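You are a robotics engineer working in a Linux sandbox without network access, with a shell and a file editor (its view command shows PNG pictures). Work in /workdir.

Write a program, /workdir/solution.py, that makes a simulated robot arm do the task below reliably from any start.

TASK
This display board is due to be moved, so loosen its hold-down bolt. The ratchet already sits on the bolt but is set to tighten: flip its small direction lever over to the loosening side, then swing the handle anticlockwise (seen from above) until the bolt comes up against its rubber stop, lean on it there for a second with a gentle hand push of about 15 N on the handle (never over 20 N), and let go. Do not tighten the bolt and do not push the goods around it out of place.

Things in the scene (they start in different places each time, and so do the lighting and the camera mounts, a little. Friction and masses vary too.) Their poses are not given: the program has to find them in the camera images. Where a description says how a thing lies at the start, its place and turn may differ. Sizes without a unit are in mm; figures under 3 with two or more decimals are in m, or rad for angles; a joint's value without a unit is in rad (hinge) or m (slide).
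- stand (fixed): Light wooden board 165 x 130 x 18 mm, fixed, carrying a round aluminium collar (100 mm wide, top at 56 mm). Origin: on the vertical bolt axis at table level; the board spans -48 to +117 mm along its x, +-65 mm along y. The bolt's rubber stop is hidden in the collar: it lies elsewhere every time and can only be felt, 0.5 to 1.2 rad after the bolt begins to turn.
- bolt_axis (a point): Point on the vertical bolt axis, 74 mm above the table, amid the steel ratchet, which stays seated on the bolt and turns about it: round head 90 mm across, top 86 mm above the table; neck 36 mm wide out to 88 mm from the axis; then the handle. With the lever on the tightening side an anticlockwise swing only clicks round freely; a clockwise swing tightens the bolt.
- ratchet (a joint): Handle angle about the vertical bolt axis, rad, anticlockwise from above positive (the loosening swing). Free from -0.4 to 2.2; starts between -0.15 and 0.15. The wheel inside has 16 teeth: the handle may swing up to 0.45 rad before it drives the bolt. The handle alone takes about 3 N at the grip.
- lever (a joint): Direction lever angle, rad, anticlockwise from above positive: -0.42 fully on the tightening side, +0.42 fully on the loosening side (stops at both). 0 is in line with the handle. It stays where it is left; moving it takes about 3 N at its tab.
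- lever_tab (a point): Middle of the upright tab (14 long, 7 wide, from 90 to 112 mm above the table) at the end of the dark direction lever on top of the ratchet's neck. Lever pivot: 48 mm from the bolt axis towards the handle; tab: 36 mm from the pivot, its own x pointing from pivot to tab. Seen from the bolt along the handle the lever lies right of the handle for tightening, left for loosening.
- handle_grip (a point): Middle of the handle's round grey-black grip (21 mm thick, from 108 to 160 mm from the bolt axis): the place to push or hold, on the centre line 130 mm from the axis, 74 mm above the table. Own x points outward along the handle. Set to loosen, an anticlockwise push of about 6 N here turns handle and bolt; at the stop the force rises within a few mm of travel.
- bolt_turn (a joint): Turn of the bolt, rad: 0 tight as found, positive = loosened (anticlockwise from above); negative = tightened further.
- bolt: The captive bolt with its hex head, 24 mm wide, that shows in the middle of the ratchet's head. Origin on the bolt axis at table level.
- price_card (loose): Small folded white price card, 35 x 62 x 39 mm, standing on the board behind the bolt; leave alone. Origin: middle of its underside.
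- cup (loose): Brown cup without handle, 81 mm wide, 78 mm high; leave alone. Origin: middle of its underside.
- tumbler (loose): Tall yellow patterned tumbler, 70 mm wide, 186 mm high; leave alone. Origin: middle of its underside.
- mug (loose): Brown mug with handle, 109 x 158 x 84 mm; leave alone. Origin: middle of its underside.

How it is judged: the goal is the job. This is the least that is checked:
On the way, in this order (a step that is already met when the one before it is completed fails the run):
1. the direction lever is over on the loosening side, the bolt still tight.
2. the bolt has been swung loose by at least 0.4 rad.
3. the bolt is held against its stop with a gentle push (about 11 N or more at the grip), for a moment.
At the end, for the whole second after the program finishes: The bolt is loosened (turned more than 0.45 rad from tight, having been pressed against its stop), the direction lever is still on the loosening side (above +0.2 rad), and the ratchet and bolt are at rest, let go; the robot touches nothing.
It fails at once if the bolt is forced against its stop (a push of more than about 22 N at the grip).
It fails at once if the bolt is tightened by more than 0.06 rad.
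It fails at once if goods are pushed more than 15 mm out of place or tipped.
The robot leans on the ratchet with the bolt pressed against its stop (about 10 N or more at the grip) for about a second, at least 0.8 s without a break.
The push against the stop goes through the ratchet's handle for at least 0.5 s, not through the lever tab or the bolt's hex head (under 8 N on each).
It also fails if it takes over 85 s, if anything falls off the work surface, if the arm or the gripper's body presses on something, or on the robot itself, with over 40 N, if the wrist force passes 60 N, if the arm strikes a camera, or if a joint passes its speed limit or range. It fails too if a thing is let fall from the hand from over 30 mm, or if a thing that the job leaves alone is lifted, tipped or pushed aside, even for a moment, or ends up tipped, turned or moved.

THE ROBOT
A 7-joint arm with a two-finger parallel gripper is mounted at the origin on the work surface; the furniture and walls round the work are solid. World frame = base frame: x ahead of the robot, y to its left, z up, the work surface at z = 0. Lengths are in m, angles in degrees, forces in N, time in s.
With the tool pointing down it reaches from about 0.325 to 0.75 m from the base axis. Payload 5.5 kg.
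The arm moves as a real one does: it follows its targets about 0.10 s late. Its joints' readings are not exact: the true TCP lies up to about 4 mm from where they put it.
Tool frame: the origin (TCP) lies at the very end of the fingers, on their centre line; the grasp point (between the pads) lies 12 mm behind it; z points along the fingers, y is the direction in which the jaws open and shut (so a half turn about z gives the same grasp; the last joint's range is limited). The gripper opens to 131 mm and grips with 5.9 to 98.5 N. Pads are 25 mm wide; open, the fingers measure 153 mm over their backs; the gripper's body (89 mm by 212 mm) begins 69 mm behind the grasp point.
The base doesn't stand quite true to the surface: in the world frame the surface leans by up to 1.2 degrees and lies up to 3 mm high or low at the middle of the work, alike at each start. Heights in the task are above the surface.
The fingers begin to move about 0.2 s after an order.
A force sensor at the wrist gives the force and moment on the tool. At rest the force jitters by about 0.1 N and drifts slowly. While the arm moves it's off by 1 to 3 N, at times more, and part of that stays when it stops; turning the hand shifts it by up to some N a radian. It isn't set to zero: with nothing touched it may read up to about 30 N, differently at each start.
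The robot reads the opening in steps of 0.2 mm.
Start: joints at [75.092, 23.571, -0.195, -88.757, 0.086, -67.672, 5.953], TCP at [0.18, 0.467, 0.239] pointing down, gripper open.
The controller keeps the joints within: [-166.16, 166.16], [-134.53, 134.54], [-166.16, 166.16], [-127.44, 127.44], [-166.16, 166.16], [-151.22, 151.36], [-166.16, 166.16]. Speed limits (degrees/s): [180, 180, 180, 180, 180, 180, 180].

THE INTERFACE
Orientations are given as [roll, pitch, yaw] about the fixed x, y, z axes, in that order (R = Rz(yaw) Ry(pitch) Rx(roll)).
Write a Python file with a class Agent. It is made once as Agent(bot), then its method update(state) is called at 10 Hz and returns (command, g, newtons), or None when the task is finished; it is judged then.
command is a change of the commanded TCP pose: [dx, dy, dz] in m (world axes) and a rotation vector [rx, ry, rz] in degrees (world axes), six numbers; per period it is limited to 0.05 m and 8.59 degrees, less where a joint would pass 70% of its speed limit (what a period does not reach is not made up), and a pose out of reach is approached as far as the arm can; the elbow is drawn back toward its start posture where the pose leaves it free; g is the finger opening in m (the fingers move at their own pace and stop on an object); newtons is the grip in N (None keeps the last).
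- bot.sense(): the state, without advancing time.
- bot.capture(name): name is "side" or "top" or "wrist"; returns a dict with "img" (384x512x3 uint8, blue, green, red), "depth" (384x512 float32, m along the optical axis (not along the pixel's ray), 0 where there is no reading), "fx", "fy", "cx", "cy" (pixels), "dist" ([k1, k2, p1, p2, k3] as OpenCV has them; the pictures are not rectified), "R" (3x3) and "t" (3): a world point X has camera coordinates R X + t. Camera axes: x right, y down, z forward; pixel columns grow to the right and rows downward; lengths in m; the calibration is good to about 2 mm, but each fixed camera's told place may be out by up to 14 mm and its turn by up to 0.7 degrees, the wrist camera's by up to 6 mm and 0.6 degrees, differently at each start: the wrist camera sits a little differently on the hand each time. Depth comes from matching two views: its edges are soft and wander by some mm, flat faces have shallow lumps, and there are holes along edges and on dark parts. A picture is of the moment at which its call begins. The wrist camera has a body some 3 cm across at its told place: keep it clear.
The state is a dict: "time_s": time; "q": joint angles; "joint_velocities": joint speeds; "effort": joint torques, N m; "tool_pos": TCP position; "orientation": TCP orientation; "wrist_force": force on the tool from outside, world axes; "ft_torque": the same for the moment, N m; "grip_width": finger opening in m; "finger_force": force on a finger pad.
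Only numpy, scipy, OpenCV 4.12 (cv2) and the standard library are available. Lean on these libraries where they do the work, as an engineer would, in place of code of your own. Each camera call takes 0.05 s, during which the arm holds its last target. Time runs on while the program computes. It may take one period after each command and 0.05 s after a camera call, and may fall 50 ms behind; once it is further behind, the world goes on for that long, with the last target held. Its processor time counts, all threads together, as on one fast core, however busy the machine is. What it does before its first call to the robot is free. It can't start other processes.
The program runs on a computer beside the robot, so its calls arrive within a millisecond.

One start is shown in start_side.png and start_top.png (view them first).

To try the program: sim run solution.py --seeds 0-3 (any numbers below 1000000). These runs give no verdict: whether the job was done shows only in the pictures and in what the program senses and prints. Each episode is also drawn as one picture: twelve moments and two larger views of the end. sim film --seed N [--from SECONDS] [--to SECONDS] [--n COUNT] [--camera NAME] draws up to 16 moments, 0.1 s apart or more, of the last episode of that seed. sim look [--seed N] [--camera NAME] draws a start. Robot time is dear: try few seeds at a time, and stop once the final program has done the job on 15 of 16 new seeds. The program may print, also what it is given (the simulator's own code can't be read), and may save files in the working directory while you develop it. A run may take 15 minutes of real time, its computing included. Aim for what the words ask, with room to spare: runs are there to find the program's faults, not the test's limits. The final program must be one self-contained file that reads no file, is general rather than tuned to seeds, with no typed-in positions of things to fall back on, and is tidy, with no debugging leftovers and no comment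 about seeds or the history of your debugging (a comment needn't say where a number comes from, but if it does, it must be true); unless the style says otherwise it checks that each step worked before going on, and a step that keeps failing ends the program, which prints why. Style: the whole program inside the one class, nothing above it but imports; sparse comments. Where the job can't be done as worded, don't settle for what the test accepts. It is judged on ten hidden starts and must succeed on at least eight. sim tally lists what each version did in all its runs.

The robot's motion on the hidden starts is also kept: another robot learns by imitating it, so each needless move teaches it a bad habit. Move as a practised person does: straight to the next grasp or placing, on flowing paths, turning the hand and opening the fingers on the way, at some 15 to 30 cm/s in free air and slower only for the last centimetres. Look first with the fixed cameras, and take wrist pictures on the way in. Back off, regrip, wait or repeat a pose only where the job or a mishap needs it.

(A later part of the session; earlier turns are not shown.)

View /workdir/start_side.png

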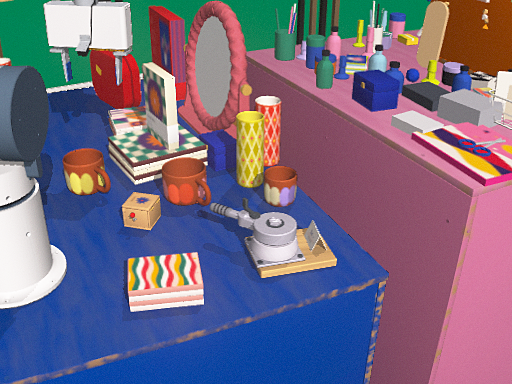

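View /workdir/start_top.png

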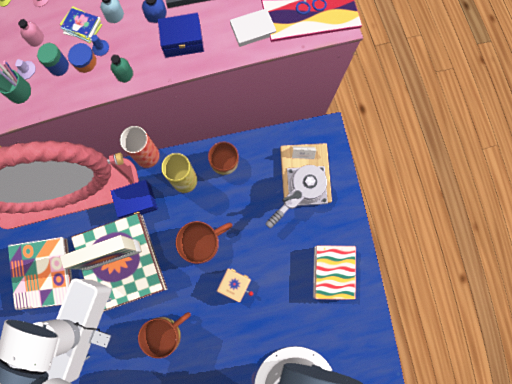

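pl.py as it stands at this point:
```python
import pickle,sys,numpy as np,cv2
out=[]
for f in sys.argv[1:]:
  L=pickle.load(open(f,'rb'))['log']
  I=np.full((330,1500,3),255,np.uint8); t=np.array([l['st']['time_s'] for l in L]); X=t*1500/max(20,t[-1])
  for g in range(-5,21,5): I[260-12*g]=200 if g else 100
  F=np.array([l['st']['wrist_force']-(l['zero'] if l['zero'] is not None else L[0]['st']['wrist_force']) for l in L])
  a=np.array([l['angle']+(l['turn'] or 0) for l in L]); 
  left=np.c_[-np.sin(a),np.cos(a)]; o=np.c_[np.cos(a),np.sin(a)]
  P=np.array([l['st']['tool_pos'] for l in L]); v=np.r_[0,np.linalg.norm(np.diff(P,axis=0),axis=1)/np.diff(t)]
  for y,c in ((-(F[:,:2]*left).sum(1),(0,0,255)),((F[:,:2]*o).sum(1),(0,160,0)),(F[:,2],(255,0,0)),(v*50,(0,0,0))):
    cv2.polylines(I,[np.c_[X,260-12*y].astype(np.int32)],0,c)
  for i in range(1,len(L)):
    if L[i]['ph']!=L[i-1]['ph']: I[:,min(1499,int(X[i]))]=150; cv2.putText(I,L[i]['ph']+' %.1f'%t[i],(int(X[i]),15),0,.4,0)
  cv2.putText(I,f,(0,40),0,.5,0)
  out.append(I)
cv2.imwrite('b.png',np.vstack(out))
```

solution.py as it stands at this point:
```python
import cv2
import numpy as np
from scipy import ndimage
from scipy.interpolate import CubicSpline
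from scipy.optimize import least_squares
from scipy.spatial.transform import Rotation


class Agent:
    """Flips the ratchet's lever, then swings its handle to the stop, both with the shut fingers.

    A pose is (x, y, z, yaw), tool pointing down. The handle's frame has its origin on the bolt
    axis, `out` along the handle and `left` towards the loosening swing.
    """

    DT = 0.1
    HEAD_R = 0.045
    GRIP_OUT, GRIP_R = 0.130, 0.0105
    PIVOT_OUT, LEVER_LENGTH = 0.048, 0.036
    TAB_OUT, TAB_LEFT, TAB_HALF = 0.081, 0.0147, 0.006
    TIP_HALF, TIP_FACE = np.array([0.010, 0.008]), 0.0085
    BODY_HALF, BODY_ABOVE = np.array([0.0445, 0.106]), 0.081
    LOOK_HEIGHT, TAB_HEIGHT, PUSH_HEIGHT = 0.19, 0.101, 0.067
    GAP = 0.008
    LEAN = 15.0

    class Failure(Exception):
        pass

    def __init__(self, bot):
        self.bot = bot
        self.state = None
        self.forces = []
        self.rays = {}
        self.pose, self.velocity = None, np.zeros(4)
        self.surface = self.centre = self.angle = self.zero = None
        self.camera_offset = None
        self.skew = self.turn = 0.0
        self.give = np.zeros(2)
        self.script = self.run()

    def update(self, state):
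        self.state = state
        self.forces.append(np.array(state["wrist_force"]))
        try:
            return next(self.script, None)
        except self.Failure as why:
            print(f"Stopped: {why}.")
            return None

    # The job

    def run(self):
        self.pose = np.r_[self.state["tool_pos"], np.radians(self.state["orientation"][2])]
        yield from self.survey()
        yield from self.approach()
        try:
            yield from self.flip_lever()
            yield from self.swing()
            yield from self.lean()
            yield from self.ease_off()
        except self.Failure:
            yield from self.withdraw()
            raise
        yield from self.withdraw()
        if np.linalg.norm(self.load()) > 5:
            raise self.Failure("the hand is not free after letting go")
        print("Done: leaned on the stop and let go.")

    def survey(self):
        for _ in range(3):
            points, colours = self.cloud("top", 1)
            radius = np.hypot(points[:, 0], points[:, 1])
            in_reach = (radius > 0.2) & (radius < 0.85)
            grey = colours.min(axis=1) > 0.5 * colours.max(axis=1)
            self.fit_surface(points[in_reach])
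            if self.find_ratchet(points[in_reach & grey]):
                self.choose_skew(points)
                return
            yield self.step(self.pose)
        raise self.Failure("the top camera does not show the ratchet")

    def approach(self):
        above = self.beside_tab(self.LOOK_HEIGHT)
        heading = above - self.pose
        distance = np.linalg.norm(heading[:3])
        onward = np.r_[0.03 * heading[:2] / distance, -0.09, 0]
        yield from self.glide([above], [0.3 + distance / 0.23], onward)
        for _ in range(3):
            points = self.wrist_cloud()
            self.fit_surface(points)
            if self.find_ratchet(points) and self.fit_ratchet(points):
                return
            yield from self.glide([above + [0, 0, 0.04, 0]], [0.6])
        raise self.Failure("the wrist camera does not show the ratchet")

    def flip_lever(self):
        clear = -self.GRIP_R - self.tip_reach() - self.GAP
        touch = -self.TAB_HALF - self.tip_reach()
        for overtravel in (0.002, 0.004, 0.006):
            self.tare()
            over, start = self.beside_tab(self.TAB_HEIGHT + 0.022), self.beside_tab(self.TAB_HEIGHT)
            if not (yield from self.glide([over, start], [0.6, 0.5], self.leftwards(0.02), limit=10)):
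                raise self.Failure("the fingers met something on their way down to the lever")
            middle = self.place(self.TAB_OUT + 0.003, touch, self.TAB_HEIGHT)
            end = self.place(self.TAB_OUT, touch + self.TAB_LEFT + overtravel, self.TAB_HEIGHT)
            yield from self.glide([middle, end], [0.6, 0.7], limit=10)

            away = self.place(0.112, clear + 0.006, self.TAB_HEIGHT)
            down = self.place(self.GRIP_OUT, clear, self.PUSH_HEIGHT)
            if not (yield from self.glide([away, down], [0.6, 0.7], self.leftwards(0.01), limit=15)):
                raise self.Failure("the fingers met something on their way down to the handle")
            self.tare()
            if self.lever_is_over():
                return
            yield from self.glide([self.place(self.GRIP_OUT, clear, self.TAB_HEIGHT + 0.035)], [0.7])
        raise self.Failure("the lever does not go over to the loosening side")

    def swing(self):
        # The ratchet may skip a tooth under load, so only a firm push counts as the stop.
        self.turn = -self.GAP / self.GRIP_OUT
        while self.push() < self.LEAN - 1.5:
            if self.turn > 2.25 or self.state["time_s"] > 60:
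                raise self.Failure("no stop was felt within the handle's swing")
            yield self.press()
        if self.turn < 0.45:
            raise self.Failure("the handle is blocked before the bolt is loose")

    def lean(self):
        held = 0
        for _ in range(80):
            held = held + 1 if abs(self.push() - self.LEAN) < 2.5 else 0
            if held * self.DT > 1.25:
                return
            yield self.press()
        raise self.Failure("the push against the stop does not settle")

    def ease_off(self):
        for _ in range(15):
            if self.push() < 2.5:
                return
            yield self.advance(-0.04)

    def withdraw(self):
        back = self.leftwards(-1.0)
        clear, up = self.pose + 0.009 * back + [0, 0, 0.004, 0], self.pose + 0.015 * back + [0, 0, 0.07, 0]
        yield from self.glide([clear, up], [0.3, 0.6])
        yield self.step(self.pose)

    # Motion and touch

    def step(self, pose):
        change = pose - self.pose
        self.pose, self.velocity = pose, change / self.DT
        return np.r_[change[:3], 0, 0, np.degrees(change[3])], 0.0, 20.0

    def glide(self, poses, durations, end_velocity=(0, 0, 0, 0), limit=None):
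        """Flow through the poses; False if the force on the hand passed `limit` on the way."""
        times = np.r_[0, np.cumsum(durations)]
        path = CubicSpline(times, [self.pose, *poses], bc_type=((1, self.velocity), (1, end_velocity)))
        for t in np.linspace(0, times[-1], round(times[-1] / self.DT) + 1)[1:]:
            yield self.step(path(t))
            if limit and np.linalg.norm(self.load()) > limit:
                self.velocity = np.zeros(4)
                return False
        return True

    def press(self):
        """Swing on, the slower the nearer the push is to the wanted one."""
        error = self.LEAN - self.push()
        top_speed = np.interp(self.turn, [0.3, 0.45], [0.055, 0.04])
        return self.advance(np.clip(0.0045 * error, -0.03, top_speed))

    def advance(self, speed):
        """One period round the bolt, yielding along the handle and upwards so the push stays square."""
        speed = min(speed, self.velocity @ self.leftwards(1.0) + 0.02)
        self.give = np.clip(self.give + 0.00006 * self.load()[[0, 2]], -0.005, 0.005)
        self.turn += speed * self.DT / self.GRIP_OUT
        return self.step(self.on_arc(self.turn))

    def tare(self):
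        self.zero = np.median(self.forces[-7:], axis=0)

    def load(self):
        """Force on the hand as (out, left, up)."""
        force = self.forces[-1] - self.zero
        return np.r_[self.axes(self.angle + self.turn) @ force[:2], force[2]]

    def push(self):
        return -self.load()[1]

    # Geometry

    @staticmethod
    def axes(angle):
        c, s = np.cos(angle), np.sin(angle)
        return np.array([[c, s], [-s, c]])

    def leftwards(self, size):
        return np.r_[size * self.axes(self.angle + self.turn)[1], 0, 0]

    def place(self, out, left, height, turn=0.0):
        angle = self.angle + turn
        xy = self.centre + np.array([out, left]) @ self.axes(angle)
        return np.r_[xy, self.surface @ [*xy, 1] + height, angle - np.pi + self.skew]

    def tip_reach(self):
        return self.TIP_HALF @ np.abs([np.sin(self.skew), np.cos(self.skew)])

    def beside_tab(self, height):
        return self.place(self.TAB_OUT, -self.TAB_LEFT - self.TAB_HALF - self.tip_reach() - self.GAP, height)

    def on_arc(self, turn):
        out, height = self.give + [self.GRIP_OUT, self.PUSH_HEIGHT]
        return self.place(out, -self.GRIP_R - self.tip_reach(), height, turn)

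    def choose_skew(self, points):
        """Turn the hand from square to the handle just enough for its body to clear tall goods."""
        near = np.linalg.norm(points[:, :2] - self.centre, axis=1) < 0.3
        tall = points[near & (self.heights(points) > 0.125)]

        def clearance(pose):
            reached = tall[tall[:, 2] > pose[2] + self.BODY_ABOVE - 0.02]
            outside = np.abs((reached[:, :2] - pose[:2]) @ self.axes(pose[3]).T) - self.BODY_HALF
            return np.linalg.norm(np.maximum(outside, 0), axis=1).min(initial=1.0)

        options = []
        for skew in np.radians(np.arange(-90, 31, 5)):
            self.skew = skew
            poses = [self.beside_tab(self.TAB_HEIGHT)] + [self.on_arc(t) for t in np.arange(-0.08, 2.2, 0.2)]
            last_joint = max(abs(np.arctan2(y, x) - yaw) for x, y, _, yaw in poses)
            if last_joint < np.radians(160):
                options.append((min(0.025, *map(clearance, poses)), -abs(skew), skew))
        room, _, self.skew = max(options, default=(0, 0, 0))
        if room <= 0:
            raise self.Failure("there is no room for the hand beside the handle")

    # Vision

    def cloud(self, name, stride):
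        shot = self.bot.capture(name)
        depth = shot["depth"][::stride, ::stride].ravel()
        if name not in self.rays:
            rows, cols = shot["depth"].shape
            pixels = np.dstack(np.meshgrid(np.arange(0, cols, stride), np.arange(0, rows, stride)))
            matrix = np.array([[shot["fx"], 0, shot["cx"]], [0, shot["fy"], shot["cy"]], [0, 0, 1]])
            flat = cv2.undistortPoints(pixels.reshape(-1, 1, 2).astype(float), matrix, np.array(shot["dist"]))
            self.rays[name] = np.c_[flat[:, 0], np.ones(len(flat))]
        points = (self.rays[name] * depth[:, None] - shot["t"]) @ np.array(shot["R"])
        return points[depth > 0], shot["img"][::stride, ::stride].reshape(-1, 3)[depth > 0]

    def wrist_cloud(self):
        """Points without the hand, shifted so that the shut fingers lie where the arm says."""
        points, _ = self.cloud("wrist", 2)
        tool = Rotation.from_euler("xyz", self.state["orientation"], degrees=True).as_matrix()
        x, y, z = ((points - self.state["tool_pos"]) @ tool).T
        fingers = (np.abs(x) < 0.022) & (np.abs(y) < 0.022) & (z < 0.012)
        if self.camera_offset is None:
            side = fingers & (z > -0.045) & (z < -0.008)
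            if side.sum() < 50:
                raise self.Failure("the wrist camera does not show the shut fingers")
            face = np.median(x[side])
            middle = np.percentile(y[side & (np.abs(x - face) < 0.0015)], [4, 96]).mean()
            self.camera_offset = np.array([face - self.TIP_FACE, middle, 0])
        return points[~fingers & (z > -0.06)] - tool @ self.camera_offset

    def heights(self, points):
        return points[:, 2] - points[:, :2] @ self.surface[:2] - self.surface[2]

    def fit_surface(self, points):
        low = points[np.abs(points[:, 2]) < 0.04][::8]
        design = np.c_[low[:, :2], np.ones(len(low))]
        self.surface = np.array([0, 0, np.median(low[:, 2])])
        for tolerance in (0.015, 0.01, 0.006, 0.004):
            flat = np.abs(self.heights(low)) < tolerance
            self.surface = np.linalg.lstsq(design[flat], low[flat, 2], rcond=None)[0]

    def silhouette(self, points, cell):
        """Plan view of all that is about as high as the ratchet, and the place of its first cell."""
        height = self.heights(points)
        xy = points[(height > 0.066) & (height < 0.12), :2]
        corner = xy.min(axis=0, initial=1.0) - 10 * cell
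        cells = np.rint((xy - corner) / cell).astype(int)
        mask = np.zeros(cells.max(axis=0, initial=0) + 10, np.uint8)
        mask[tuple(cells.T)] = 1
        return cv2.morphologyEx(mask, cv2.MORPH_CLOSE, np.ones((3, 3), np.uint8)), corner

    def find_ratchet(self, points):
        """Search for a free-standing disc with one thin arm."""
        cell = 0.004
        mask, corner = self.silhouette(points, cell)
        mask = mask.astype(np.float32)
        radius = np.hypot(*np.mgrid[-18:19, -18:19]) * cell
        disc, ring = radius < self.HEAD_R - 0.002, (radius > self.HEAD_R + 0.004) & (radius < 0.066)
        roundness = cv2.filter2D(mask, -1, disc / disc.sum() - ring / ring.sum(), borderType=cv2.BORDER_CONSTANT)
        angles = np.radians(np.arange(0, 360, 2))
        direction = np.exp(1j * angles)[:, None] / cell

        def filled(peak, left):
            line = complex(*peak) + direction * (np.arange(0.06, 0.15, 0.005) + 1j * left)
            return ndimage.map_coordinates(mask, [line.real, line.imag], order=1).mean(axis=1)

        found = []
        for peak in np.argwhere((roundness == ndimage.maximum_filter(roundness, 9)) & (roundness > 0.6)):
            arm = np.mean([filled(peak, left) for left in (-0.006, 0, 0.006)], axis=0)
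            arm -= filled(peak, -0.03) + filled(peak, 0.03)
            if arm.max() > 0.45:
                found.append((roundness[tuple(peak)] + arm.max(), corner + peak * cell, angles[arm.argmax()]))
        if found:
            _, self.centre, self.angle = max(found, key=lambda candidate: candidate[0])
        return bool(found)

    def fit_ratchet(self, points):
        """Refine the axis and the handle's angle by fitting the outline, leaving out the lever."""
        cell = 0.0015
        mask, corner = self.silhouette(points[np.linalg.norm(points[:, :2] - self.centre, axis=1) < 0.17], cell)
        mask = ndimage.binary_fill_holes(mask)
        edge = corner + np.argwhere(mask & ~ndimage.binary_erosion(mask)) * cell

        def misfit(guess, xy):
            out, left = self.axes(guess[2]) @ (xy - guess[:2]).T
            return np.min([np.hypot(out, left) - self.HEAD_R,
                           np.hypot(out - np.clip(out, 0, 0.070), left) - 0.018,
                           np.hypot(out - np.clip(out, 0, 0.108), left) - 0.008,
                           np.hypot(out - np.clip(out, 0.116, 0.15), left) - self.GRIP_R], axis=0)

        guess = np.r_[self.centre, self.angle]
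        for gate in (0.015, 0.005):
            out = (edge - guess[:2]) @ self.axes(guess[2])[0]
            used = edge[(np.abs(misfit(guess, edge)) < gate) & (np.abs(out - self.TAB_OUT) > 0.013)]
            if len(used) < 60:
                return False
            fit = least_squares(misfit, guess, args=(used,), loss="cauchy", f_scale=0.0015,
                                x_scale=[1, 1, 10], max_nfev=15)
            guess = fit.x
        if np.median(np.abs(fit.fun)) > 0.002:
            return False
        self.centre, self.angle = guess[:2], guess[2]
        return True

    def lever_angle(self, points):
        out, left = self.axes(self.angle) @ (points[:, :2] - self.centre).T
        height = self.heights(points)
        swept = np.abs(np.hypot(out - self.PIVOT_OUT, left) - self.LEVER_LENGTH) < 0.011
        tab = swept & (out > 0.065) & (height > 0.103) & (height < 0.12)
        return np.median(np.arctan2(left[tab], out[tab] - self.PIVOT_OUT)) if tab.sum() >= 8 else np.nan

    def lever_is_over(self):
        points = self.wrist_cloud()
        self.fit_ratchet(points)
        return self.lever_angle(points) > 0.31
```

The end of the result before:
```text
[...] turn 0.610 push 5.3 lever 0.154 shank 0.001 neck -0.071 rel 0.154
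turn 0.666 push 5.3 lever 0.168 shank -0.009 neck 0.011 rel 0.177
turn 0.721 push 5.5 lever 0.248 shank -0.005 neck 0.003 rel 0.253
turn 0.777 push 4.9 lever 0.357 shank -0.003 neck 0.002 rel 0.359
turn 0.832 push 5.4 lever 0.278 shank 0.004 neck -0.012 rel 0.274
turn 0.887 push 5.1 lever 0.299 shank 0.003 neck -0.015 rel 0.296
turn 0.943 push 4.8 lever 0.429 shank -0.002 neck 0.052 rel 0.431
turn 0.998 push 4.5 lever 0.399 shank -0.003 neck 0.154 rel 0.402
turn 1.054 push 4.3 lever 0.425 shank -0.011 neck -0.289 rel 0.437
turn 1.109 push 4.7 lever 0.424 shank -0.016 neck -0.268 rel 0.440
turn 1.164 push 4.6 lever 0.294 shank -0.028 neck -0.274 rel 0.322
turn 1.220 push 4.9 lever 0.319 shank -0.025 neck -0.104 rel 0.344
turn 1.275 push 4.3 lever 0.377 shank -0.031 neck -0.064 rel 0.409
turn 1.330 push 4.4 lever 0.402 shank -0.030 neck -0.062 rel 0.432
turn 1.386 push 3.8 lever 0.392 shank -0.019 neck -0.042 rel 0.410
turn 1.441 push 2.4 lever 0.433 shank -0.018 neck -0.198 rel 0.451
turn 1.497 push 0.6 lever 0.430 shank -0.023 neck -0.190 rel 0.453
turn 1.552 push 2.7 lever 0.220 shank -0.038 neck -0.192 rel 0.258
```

```bash
cd /workdir; mv r/* old/ -f --backup=numbered; sed 's/(0.002, 0.004, 0.006)/(0.022, 0.004, 0.006)/; s/\[middle, end\], \[0.6, 0.7\], limit=10/[middle, end], [0.6, 1.4], limit=13/' dev.py > dev2.py; sim run dev2.py --seeds 3-4 | cut -c1-330; python3 pl.py r/*
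```

View /workdir/b.png

```text
seed 3: ran (18.35 s)
  peaks (forces smoothed over 0.04 s; joint_speed as a share of its limit): {'wrist_N': 16.02, 'joint_speed': 0.2}
  printed:
    0.00 approach cpu 0.137 c [ 0.5279 -0.0554] a 2.199 skew 0 off None lever None
    2.75 flip_lever cpu 0.040 c [ 0.52   -0.0439] a 2.160 skew 0 off [ 3.9 -1.2  0. ] lever None
    7.20 swing cpu 0.034 c [ 0.5197 -0.0437] a 2.245 skew 0 off [ 3.9 -1.2  0. ] lever 0.732
    Done: leaned on the stop and let go.
    turn 2.077 give [5.  2.9] lean [13.7, 13.2, 13.0, 13.2, 13.4, 13.9, 14.2, 14.6, 14.0, 14.2, 13.9, 14.4] maxF 16.0 end [ 0.  -0.2  1.1]
    r/527_-55.pkl
seed 4: ran (17.42 s, 0.07 s of it while the program computed)
  peaks (forces smoothed over 0.04 s; joint_speed as a share of its limit): {'wrist_N': 15.15, 'joint_speed': 0.41}
  printed:
    0.00 approach cpu 0.212 c [ 0.5878 -0.002 ] a 2.164 skew 0 off None lever None
    2.82 flip_lever cpu 0.042 c [ 0.5948 -0.0053] a 2.198 skew 0 off [ 4.5 -0.7  0. ] lever None
    7.27 swing cpu 0.036 c [ 0.5957 -0.0052] a 8.743 skew 0 off [ 4.5 -0.7  0. ] lever 0.364
    Done: leaned on the stop and let go.
    turn 1.501 give [5.  2.2] lean [13.9, 14.5, 13.9, 13.6, 14.1, 14.0, 14.0, 14.0, 14.6, 14.1, 14.4, 14.3] maxF 15.0 end [0.4 0.3 0.5]
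    r/587_-1.pkl
seed 3 drawn, picture: /workdir/pics/film_47_3.png
seed 4 drawn, picture: /workdir/pics/film_47_4.png
2 run
```

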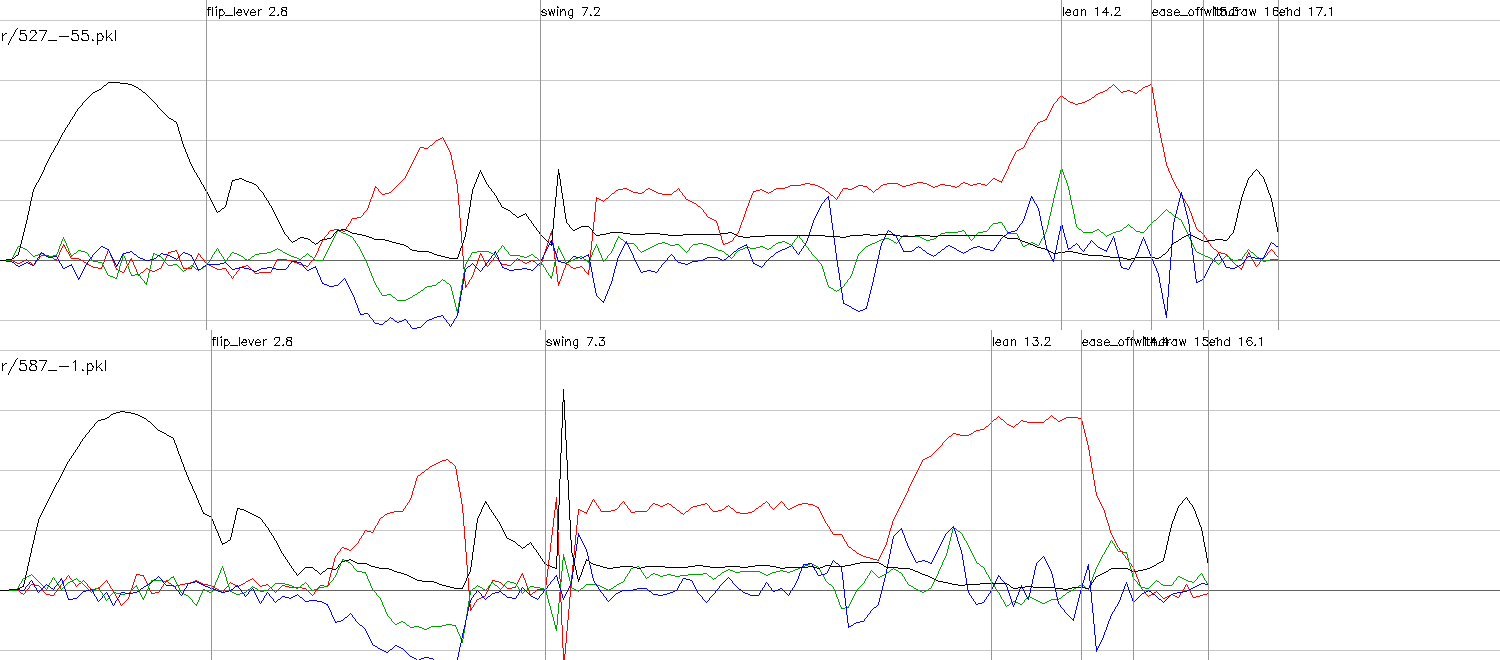

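```bash
cd /workdir; cat > bd.py <<'E'
import pickle,glob,numpy as np,cv2,sys
from solution import Agent
class B:
    def capture(s,n): return s.c
def board(a,c):
    o,l=np.meshgrid(np.arange(-150,150.),np.arange(150,-150.,-1))
    xy=a.centre+np.dstack([o,l])/1e3; X=np.dstack([xy,xy@a.surface[:2]+a.surface[2]+.018]).reshape(-1,3)@c['R'].T+c['t']
    n=X[:,:2]/X[:,2:]; n*=1+c['dist'][0]*(n**2).sum(1,keepdims=True)
    m=(n*[c['fx'],c['fy']]+[c['cx'],c['cy']]).reshape(*o.shape,2).astype(np.float32)
    I=cv2.remap(c['img'],m,None,cv2.INTER_CUBIC).astype(float); g=cv2.GaussianBlur(I[...,1],(0,0),2.5)
    z=cv2.Sobel(g,-1,1,0)-1j*cv2.Sobel(g,-1,0,1); z=z[(o>10)&(np.hypot(o,l)>66)&(np.hypot(o,l)<138)]
    return np.angle((z**4/(abs(z)+1e-9)**2).sum())/4
R=[]
for f in sorted(glob.glob('d/*')):
    b=B(); b.c=pickle.load(open(f,'rb'))['top']; a=Agent(b); list(a.survey()); R.append(a.angle-board(a,b.c))
print(np.sort(R).round(2),np.mean(R))
for f in sys.argv[1:]:
    d=pickle.load(open(f,'rb')); b=B(); b.c=d['caps'][0][1]; a=Agent(b); list(a.survey()); bo=board(a,b.c)
    L=[l for l in d['log'] if l['ph'] in('swing','lean')]; a0=[l for l in d['log'] if l['ph']=='flip_lever'][0]['angle']
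    ang=lambda l:np.angle(complex(*(l['st']['tool_pos'][:2]-l['centre']))*np.exp(-1j*(bo+np.mean(R)+1)))+1+.14
    e=[l for l in L if l['push']>5.3][0]
    print(f,'start %.2f'%(a0-bo-np.mean(R)),'engage %.2f'%ang(e),'final %.2f'%ang(L[-1]))
E
ls old; python3 bd.py old/577_-29.pkl old/527_-55.pkl old/587_-1.pkl old/592_26.pkl old/550_94.pkl old/558_-65.pkl
```

```text
527_-55.pkl
550_94.pkl
550_94.pkl.~1~
558_-65.pkl
558_-65.pkl.~1~
577_-29.pkl
587_-1.pkl
592_26.pkl
diag550_94.pkl
diag558_-65.pkl
[2.27 2.28 2.28 2.29 2.3  2.32 2.33 2.34 2.35 2.36 2.38 2.4  2.41 2.41
 2.42 2.42 2.42 2.43 2.45 2.45 2.46 2.46 2.47 2.5  2.51 2.51 2.55 2.55
 2.57 2.58 2.59 2.6 ] 2.4273871921013677
old/577_-29.pkl start -0.13 engage 0.27 final 2.11
old/527_-55.pkl start -0.02 engage 0.23 final 2.09
old/587_-1.pkl start -0.01 engage 0.22 final 1.71
old/592_26.pkl start -0.02 engage 0.23 final 2.04
old/550_94.pkl start -0.03 engage 0.19 final 1.69
old/558_-65.pkl start 0.14 engage 0.21 final 1.53
```

```bash
cd /workdir; python3 - <<'E'
s=open('solution.py').read()
def rep(a,b):
    global s
    assert s.count(a)==1,a
    s=s.replace(a,b)
rep("    TIP_HALF, TIP_FACE = np.array([0.010, 0.008]), 0.0085\n","    TIP_HALF = np.array([0.0125, 0.008])\n")
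rep("face - self.TIP_FACE","face - self.TIP_HALF[0]")
rep("""            if self.find_ratchet(points) and self.fit_ratchet(points):
                return
""","""            fit = self.find_ratchet(points) and self.fit_ratchet(points)
            if fit:
                self.centre, self.angle = fit
                return
""")
rep("""        clear = -self.GRIP_R - self.tip_reach() - self.GAP
        touch =""","        touch =")
rep("(0.002, 0.004, 0.006)","(0.003, 0.005, 0.007)")
rep("""            away = self.place(0.112, clear + 0.006, self.TAB_HEIGHT)
            down = self.place(self.GRIP_OUT, clear, self.PUSH_HEIGHT)
""","""            away = self.place(0.112, -self.GRIP_R - self.tip_reach() - 0.002, self.TAB_HEIGHT)
            down = self.on_arc(-self.GAP / self.GRIP_OUT)
""")
rep("""            if self.lever_is_over():
                return
            yield from self.glide([self.place(self.GRIP_OUT, clear, self.TAB_HEIGHT + 0.035)], [0.7])
""","""            points = self.wrist_cloud()
            fit = self.fit_ratchet(points) or (self.centre, self.angle)
            if self.lever_angle(points, *fit) > 0.29:
                return
            self.centre, self.angle = fit
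            yield from self.glide([down + [0, 0, 0.07, 0]], [0.7])
""")
rep("""        while self.push() < self.LEAN - 1.5:
            if self.turn > 2.25 or self.state["time_s"] > 60:
                raise self.Failure("no stop was felt within the handle's swing")
            yield self.press()
""","""        while self.push() < self.LEAN - 1.2:
            yield self.press()
""")
rep("""        error = self.LEAN - self.push()
        top_speed""","""        if self.turn > 2.45 or self.state["time_s"] > 60:
            raise self.Failure("no stop was felt within the handle's swing")
        error = self.LEAN - self.push()
        top_speed""")
rep("0.0045 * error","0.0055 * error")
rep("self.load()[[0, 2]], -0.005, 0.005)","self.load()[[0, 2]], [-0.008, -0.003], [0.008, 0.004])")
rep("np.arange(-0.08, 2.2, 0.2)","np.arange(-0.08, 2.4, 0.2)")
rep('"""Refine the axis and the handle\'s angle by fitting the outline, leaving out the lever."""','"""Axis and handle angle from a fit of the outline without the lever; None if it fits badly."""')
rep("""            if len(used) < 60:
                return False
            fit = least_squares(misfit, guess, args=(used,), loss="cauchy", f_scale=0.0015,
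                                x_scale=[1, 1, 10], max_nfev=15)
            guess = fit.x
        if np.median(np.abs(fit.fun)) > 0.002:
            return False
        self.centre, self.angle = guess[:2], guess[2]
        return True

    def lever_angle(self, points):
        out, left = self.axes(self.angle) @ (points[:, :2] - self.centre).T
""","""            if len(used) < 60:
                return None
            fit = least_squares(misfit, guess, args=(used,), loss="cauchy", f_scale=0.0015,
                                bounds=(guess - [0.02, 0.02, 0.3], guess + [0.02, 0.02, 0.3]),
                                x_scale=[1, 1, 10], max_nfev=15)
            guess = fit.x
        return (guess[:2], guess[2]) if np.median(np.abs(fit.fun)) < 0.002 else None

    def lever_angle(self, points, centre, angle):
        out, left = self.axes(angle) @ (points[:, :2] - centre).T
""")
rep("""

    def lever_is_over(self):
        points = self.wrist_cloud()
        self.fit_ratchet(points)
        return self.lever_angle(points) > 0.31
""","\n")
open('solution.py','w').write(s)
d=open('dbg.txt').read()
d=d.replace("def lever_angle(s,p):\n        s.lever=round(float(Base.lever_angle(s,p)),3); return s.lever","def lever_angle(s,p,c,a):\n        s.lever=round(float(Base.lever_angle(s,p,c,a)),3); print('  refit',np.round((c-s.centre)*1e3,1),round(a-s.angle,3)); return s.lever")
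open('dbg.txt','w').write(d)
E
cat > off2.py <<'E'
import pickle,glob,numpy as np,time
from solution import Agent
np.set_printoptions(precision=4,suppress=True)
class B:
    def capture(s,n): return s.c
for f in glob.glob('old/5*')+glob.glob('r/*'):
  d=pickle.load(open(f,'rb')); b=B(); a=Agent(b)
  C=[c for c in d['caps'][1:] if 'depth' in c[1]]
  for i,(n,c,st) in enumerate(C):
    t=time.time(); b.c=c; a.state=st; P=a.wrist_cloud()
    if not i: a.fit_surface(P); a.find_ratchet(P)
    fit=a.fit_ratchet(P); print(f,fit,fit and round(a.lever_angle(P,*fit),3),round(time.time()-t,3))
    if not i: a.centre,a.angle=fit
E
python3 off2.py; python3 - <<'E'
import pickle
for k in (20,25,6,11): print(k,pickle.load(open(f'/workdir/d/c{k}.pkl','rb'))['st']['wrist_force'])
E
ls -l --time-style=full-iso d | sort -k7 | awk '{print $9}' | tr '\n' ' '
```

```text
old/577_-29.pkl (array([ 0.5671, -0.034 ]), np.float64(2.681876766323304)) -0.372 0.082
old/577_-29.pkl (array([ 0.5666, -0.0332]), np.float64(2.7306268661210673)) 0.377 0.035
old/592_26.pkl (array([0.5898, 0.0254]), np.float64(2.2934521969598816)) -0.371 0.05
old/592_26.pkl (array([0.5893, 0.0262]), np.float64(2.3288242265014385)) 0.35 0.027
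old/527_-55.pkl (array([ 0.5223, -0.0471]), np.float64(2.160099717673928)) -0.399 0.036
old/527_-55.pkl (array([ 0.5224, -0.0472]), np.float64(2.1857435114199806)) 0.36 0.027
old/587_-1.pkl (array([ 0.5971, -0.0086]), np.float64(2.198420232421291)) -0.395 0.041
old/587_-1.pkl (array([ 0.5983, -0.0082]), np.float64(2.2401922303671435)) 0.359 0.022
old/550_94.pkl (array([0.5617, 0.0748]), np.float64(2.5773095960840355)) -0.364 0.038
old/550_94.pkl (array([0.5637, 0.0766]), np.float64(2.594253863604024)) 0.409 0.027
old/550_94.pkl.~1~ (array([0.5616, 0.0744]), np.float64(2.575157395962996)) -0.393 0.051
old/550_94.pkl.~1~ (array([0.5619, 0.0756]), np.float64(2.6034240391553864)) 0.374 0.023
old/558_-65.pkl.~1~ (array([ 0.5489, -0.0642]), np.float64(2.5619379379817926)) -0.419 0.043
old/558_-65.pkl.~1~ (array([ 0.5482, -0.064 ]), np.float64(2.5797012557123127)) 0.363 0.022
old/558_-65.pkl (array([ 0.5494, -0.0646]), np.float64(2.573869973738412)) -0.381 0.038
old/558_-65.pkl (array([ 0.5492, -0.0627]), np.float64(2.5838864496796656)) 0.397 0.027
r/527_-55.pkl (array([ 0.5223, -0.0471]), np.float64(2.160099717673928)) -0.399 0.034
r/527_-55.pkl (array([ 0.5222, -0.0473]), np.float64(2.4032909345866282)) 0.384 0.027
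r/587_-1.pkl (array([ 0.5971, -0.0086]), np.float64(2.198420232421291)) -0.395 0.041
r/587_-1.pkl (array([ 0.5975, -0.0084]), np.float64(2.295774901512446)) 0.714 0.021
20 [ 9.46556876 -1.64151078 -6.5894753 ]
25 [-4.82838846  4.68138098 -5.2214162 ]
6 [-3.92107425  9.91162902  1.10844433]
11 [ 7.75298787 -5.91509476 -1.1394183 ]
 c0.pkl c1.pkl c2.pkl c3.pkl c4.pkl c5.pkl c6.pkl c7.pkl c8.pkl c9.pkl c10.pkl c11.pkl c12.pkl c13.pkl c14.pkl c15.pkl c16.pkl c17.pkl c18.pkl c19.pkl c20.pkl c21.pkl c22.pkl c23.pkl c24.pkl c25.pkl c26.pkl c27.pkl c28.pkl c29.pkl c30.pkl c31.pkl
```

```bash
cd /workdir; python3 - <<'E'
s=open('solution.py').read()
a="""        guess = np.r_[self.centre, self.angle]
"""
b="""        offset = ((edge - self.centre) @ [1, 1j]) * np.exp(-1j * self.angle)
        shank = (np.abs(np.abs(offset) - 0.102) < 0.006) & (np.abs(np.angle(offset)) < 0.55)
        if not shank.any():
            return None
        guess = np.r_[self.centre, self.angle + np.angle(offset[shank]).mean()]
"""
assert a in s
open('solution.py','w').write(s.replace(a,b))
E
python3 off2.py | cut -c1-110; for s in 111 112 113 114 115; do sim look --seed $s --camera top; done
```

```text
old/577_-29.pkl (array([ 0.5671, -0.034 ]), np.float64(2.6818767392685365)) -0.372 0.083
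old/577_-29.pkl (array([ 0.5662, -0.0332]), np.float64(2.8823951212516206)) 0.002 0.029
old/592_26.pkl (array([0.5898, 0.0254]), np.float64(2.29345217864018)) -0.371 0.057
old/592_26.pkl (array([0.5893, 0.0262]), np.float64(2.328824222648473)) 0.35 0.032
old/527_-55.pkl (array([ 0.5223, -0.0471]), np.float64(2.1600999541400623)) -0.399 0.056
old/527_-55.pkl (array([ 0.5224, -0.0472]), np.float64(2.1857434117729224)) 0.36 0.027
old/587_-1.pkl (array([ 0.5971, -0.0086]), np.float64(2.198420231868272)) -0.395 0.041
old/587_-1.pkl (array([ 0.5983, -0.0082]), np.float64(2.240192422864457)) 0.359 0.023
old/550_94.pkl (array([0.5617, 0.0748]), np.float64(2.5773095960565553)) -0.364 0.039
old/550_94.pkl (array([0.5637, 0.0766]), np.float64(2.594253389992738)) 0.409 0.03
old/550_94.pkl.~1~ (array([0.5616, 0.0744]), np.float64(2.575157397965158)) -0.393 0.043
old/550_94.pkl.~1~ (array([0.5619, 0.0756]), np.float64(2.603424043482695)) 0.374 0.025
old/558_-65.pkl.~1~ (array([ 0.5489, -0.0642]), np.float64(2.561937697780894)) -0.419 0.057
old/558_-65.pkl.~1~ (array([ 0.5482, -0.064 ]), np.float64(2.579701314029458)) 0.363 0.027
old/558_-65.pkl (array([ 0.5494, -0.0646]), np.float64(2.5738699096606994)) -0.381 0.044
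old/558_-65.pkl (array([ 0.5492, -0.0627]), np.float64(2.5838864493476286)) 0.397 0.027
r/527_-55.pkl (array([ 0.5223, -0.0471]), np.float64(2.1600999541400623)) -0.399 0.039
r/527_-55.pkl (array([ 0.5222, -0.0472]), np.float64(2.4038216915909385)) 0.383 0.024
r/587_-1.pkl (array([ 0.5971, -0.0086]), np.float64(2.198420231868272)) -0.395 0.04
r/587_-1.pkl (array([ 0.598 , -0.0084]), np.float64(2.459812465938533)) 0.364 0.023
picture: /workdir/pics/look_1.png
picture: /workdir/pics/look_2.png
picture: /workdir/pics/look_3.png
picture: /workdir/pics/look_4.png
picture: /workdir/pics/look_5.png
```

```bash
cd /workdir; python3 - <<'E'
s=open('solution.py').read()
s=s.replace("""        edge = corner + np.argwhere(mask & ~ndimage.binary_erosion(mask)) * cell
""","""        inner = ndimage.binary_erosion(mask)
        edge, inside = corner + np.argwhere(mask & ~inner) * cell, corner + np.argwhere(inner) * cell
""").replace("offset = ((edge - self.centre)","offset = ((inside - self.centre)").replace("np.angle(offset[shank]).mean()","np.median(np.angle(offset[shank]))")
open('solution.py','w').write(s)
import cv2,numpy as np
T=[cv2.resize(cv2.imread(f'pics/look_{i}.png'),(512,384)) for i in range(1,6)]; T.append(T[0]*0)
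cv2.imwrite('a.png',np.vstack([np.hstack(T[:3]),np.hstack(T[3:])]))
E
python3 off2.py | cut -c1-110; python3 - <<'E'
import pickle,cv2,numpy as np
from solution import Agent
class B:
    def capture(s,n): return s.c
T=[]
for f in ('old/577_-29.pkl','old/592_26.pkl','old/550_94.pkl'):
  d=pickle.load(open(f,'rb')); b=B(); a=Agent(b)
  for i,(n,c,st) in enumerate([c for c in d['caps'][1:] if 'depth' in c[1]]):
    b.c=c; a.state=st; P=a.wrist_cloud()
    if not i: a.fit_surface(P); a.find_ratchet(P)
    m,_=a.silhouette(P[np.linalg.norm(P[:,:2]-a.centre,axis=1)<.17],.0015); I=np.zeros((200,200),np.uint8); m=m[:200,:200]; I[:m.shape[0],:m.shape[1]]=m*255; T.append(cv2.resize(I,None,fx=2,fy=2,interpolation=0))
cv2.imwrite('b.png',np.vstack([np.hstack(T[::2]),np.hstack(T[1::2])]))
E
```

View /workdir/a.png

View /workdir/b.png

```text
old/577_-29.pkl (array([ 0.5671, -0.034 ]), np.float64(2.681876739298878)) -0.372 0.103
old/577_-29.pkl (array([ 0.5666, -0.0332]), np.float64(2.7306268687044004)) 0.377 0.073
old/592_26.pkl (array([0.5898, 0.0254]), np.float64(2.2934521788420046)) -0.371 0.039
old/592_26.pkl (array([0.5893, 0.0262]), np.float64(2.3288242266370935)) 0.35 0.026
old/527_-55.pkl (array([ 0.5223, -0.0471]), np.float64(2.160099717862861)) -0.399 0.088
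old/527_-55.pkl (array([ 0.5224, -0.0472]), np.float64(2.185743954271279)) 0.36 0.073
old/587_-1.pkl (array([ 0.5971, -0.0086]), np.float64(2.198420231899908)) -0.395 0.072
old/587_-1.pkl (array([ 0.5983, -0.0082]), np.float64(2.240192256555889)) 0.359 0.069
old/550_94.pkl (array([0.5617, 0.0748]), np.float64(2.577309819906796)) -0.364 0.102
old/550_94.pkl (array([0.5637, 0.0766]), np.float64(2.594253389558563)) 0.409 0.076
old/550_94.pkl.~1~ (array([0.5616, 0.0744]), np.float64(2.5751573979173106)) -0.393 0.033
old/550_94.pkl.~1~ (array([0.5619, 0.0756]), np.float64(2.6034240391465806)) 0.374 0.019
old/558_-65.pkl.~1~ (array([ 0.5489, -0.0642]), np.float64(2.5619379378963605)) -0.419 0.034
old/558_-65.pkl.~1~ (array([ 0.5482, -0.064 ]), np.float64(2.5797012650904927)) 0.363 0.02
old/558_-65.pkl (array([ 0.5494, -0.0646]), np.float64(2.5738699735395785)) -0.381 0.032
old/558_-65.pkl (array([ 0.5492, -0.0627]), np.float64(2.5838864493895364)) 0.397 0.029
r/527_-55.pkl (array([ 0.5223, -0.0471]), np.float64(2.160099717862861)) -0.399 0.046
r/527_-55.pkl (array([ 0.5222, -0.0472]), np.float64(2.4038216824144274)) 0.383 0.025
r/587_-1.pkl (array([ 0.5971, -0.0086]), np.float64(2.198420231899908)) -0.395 0.06
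r/587_-1.pkl (array([ 0.598 , -0.0084]), np.float64(2.4598124670852037)) 0.364 0.034
```

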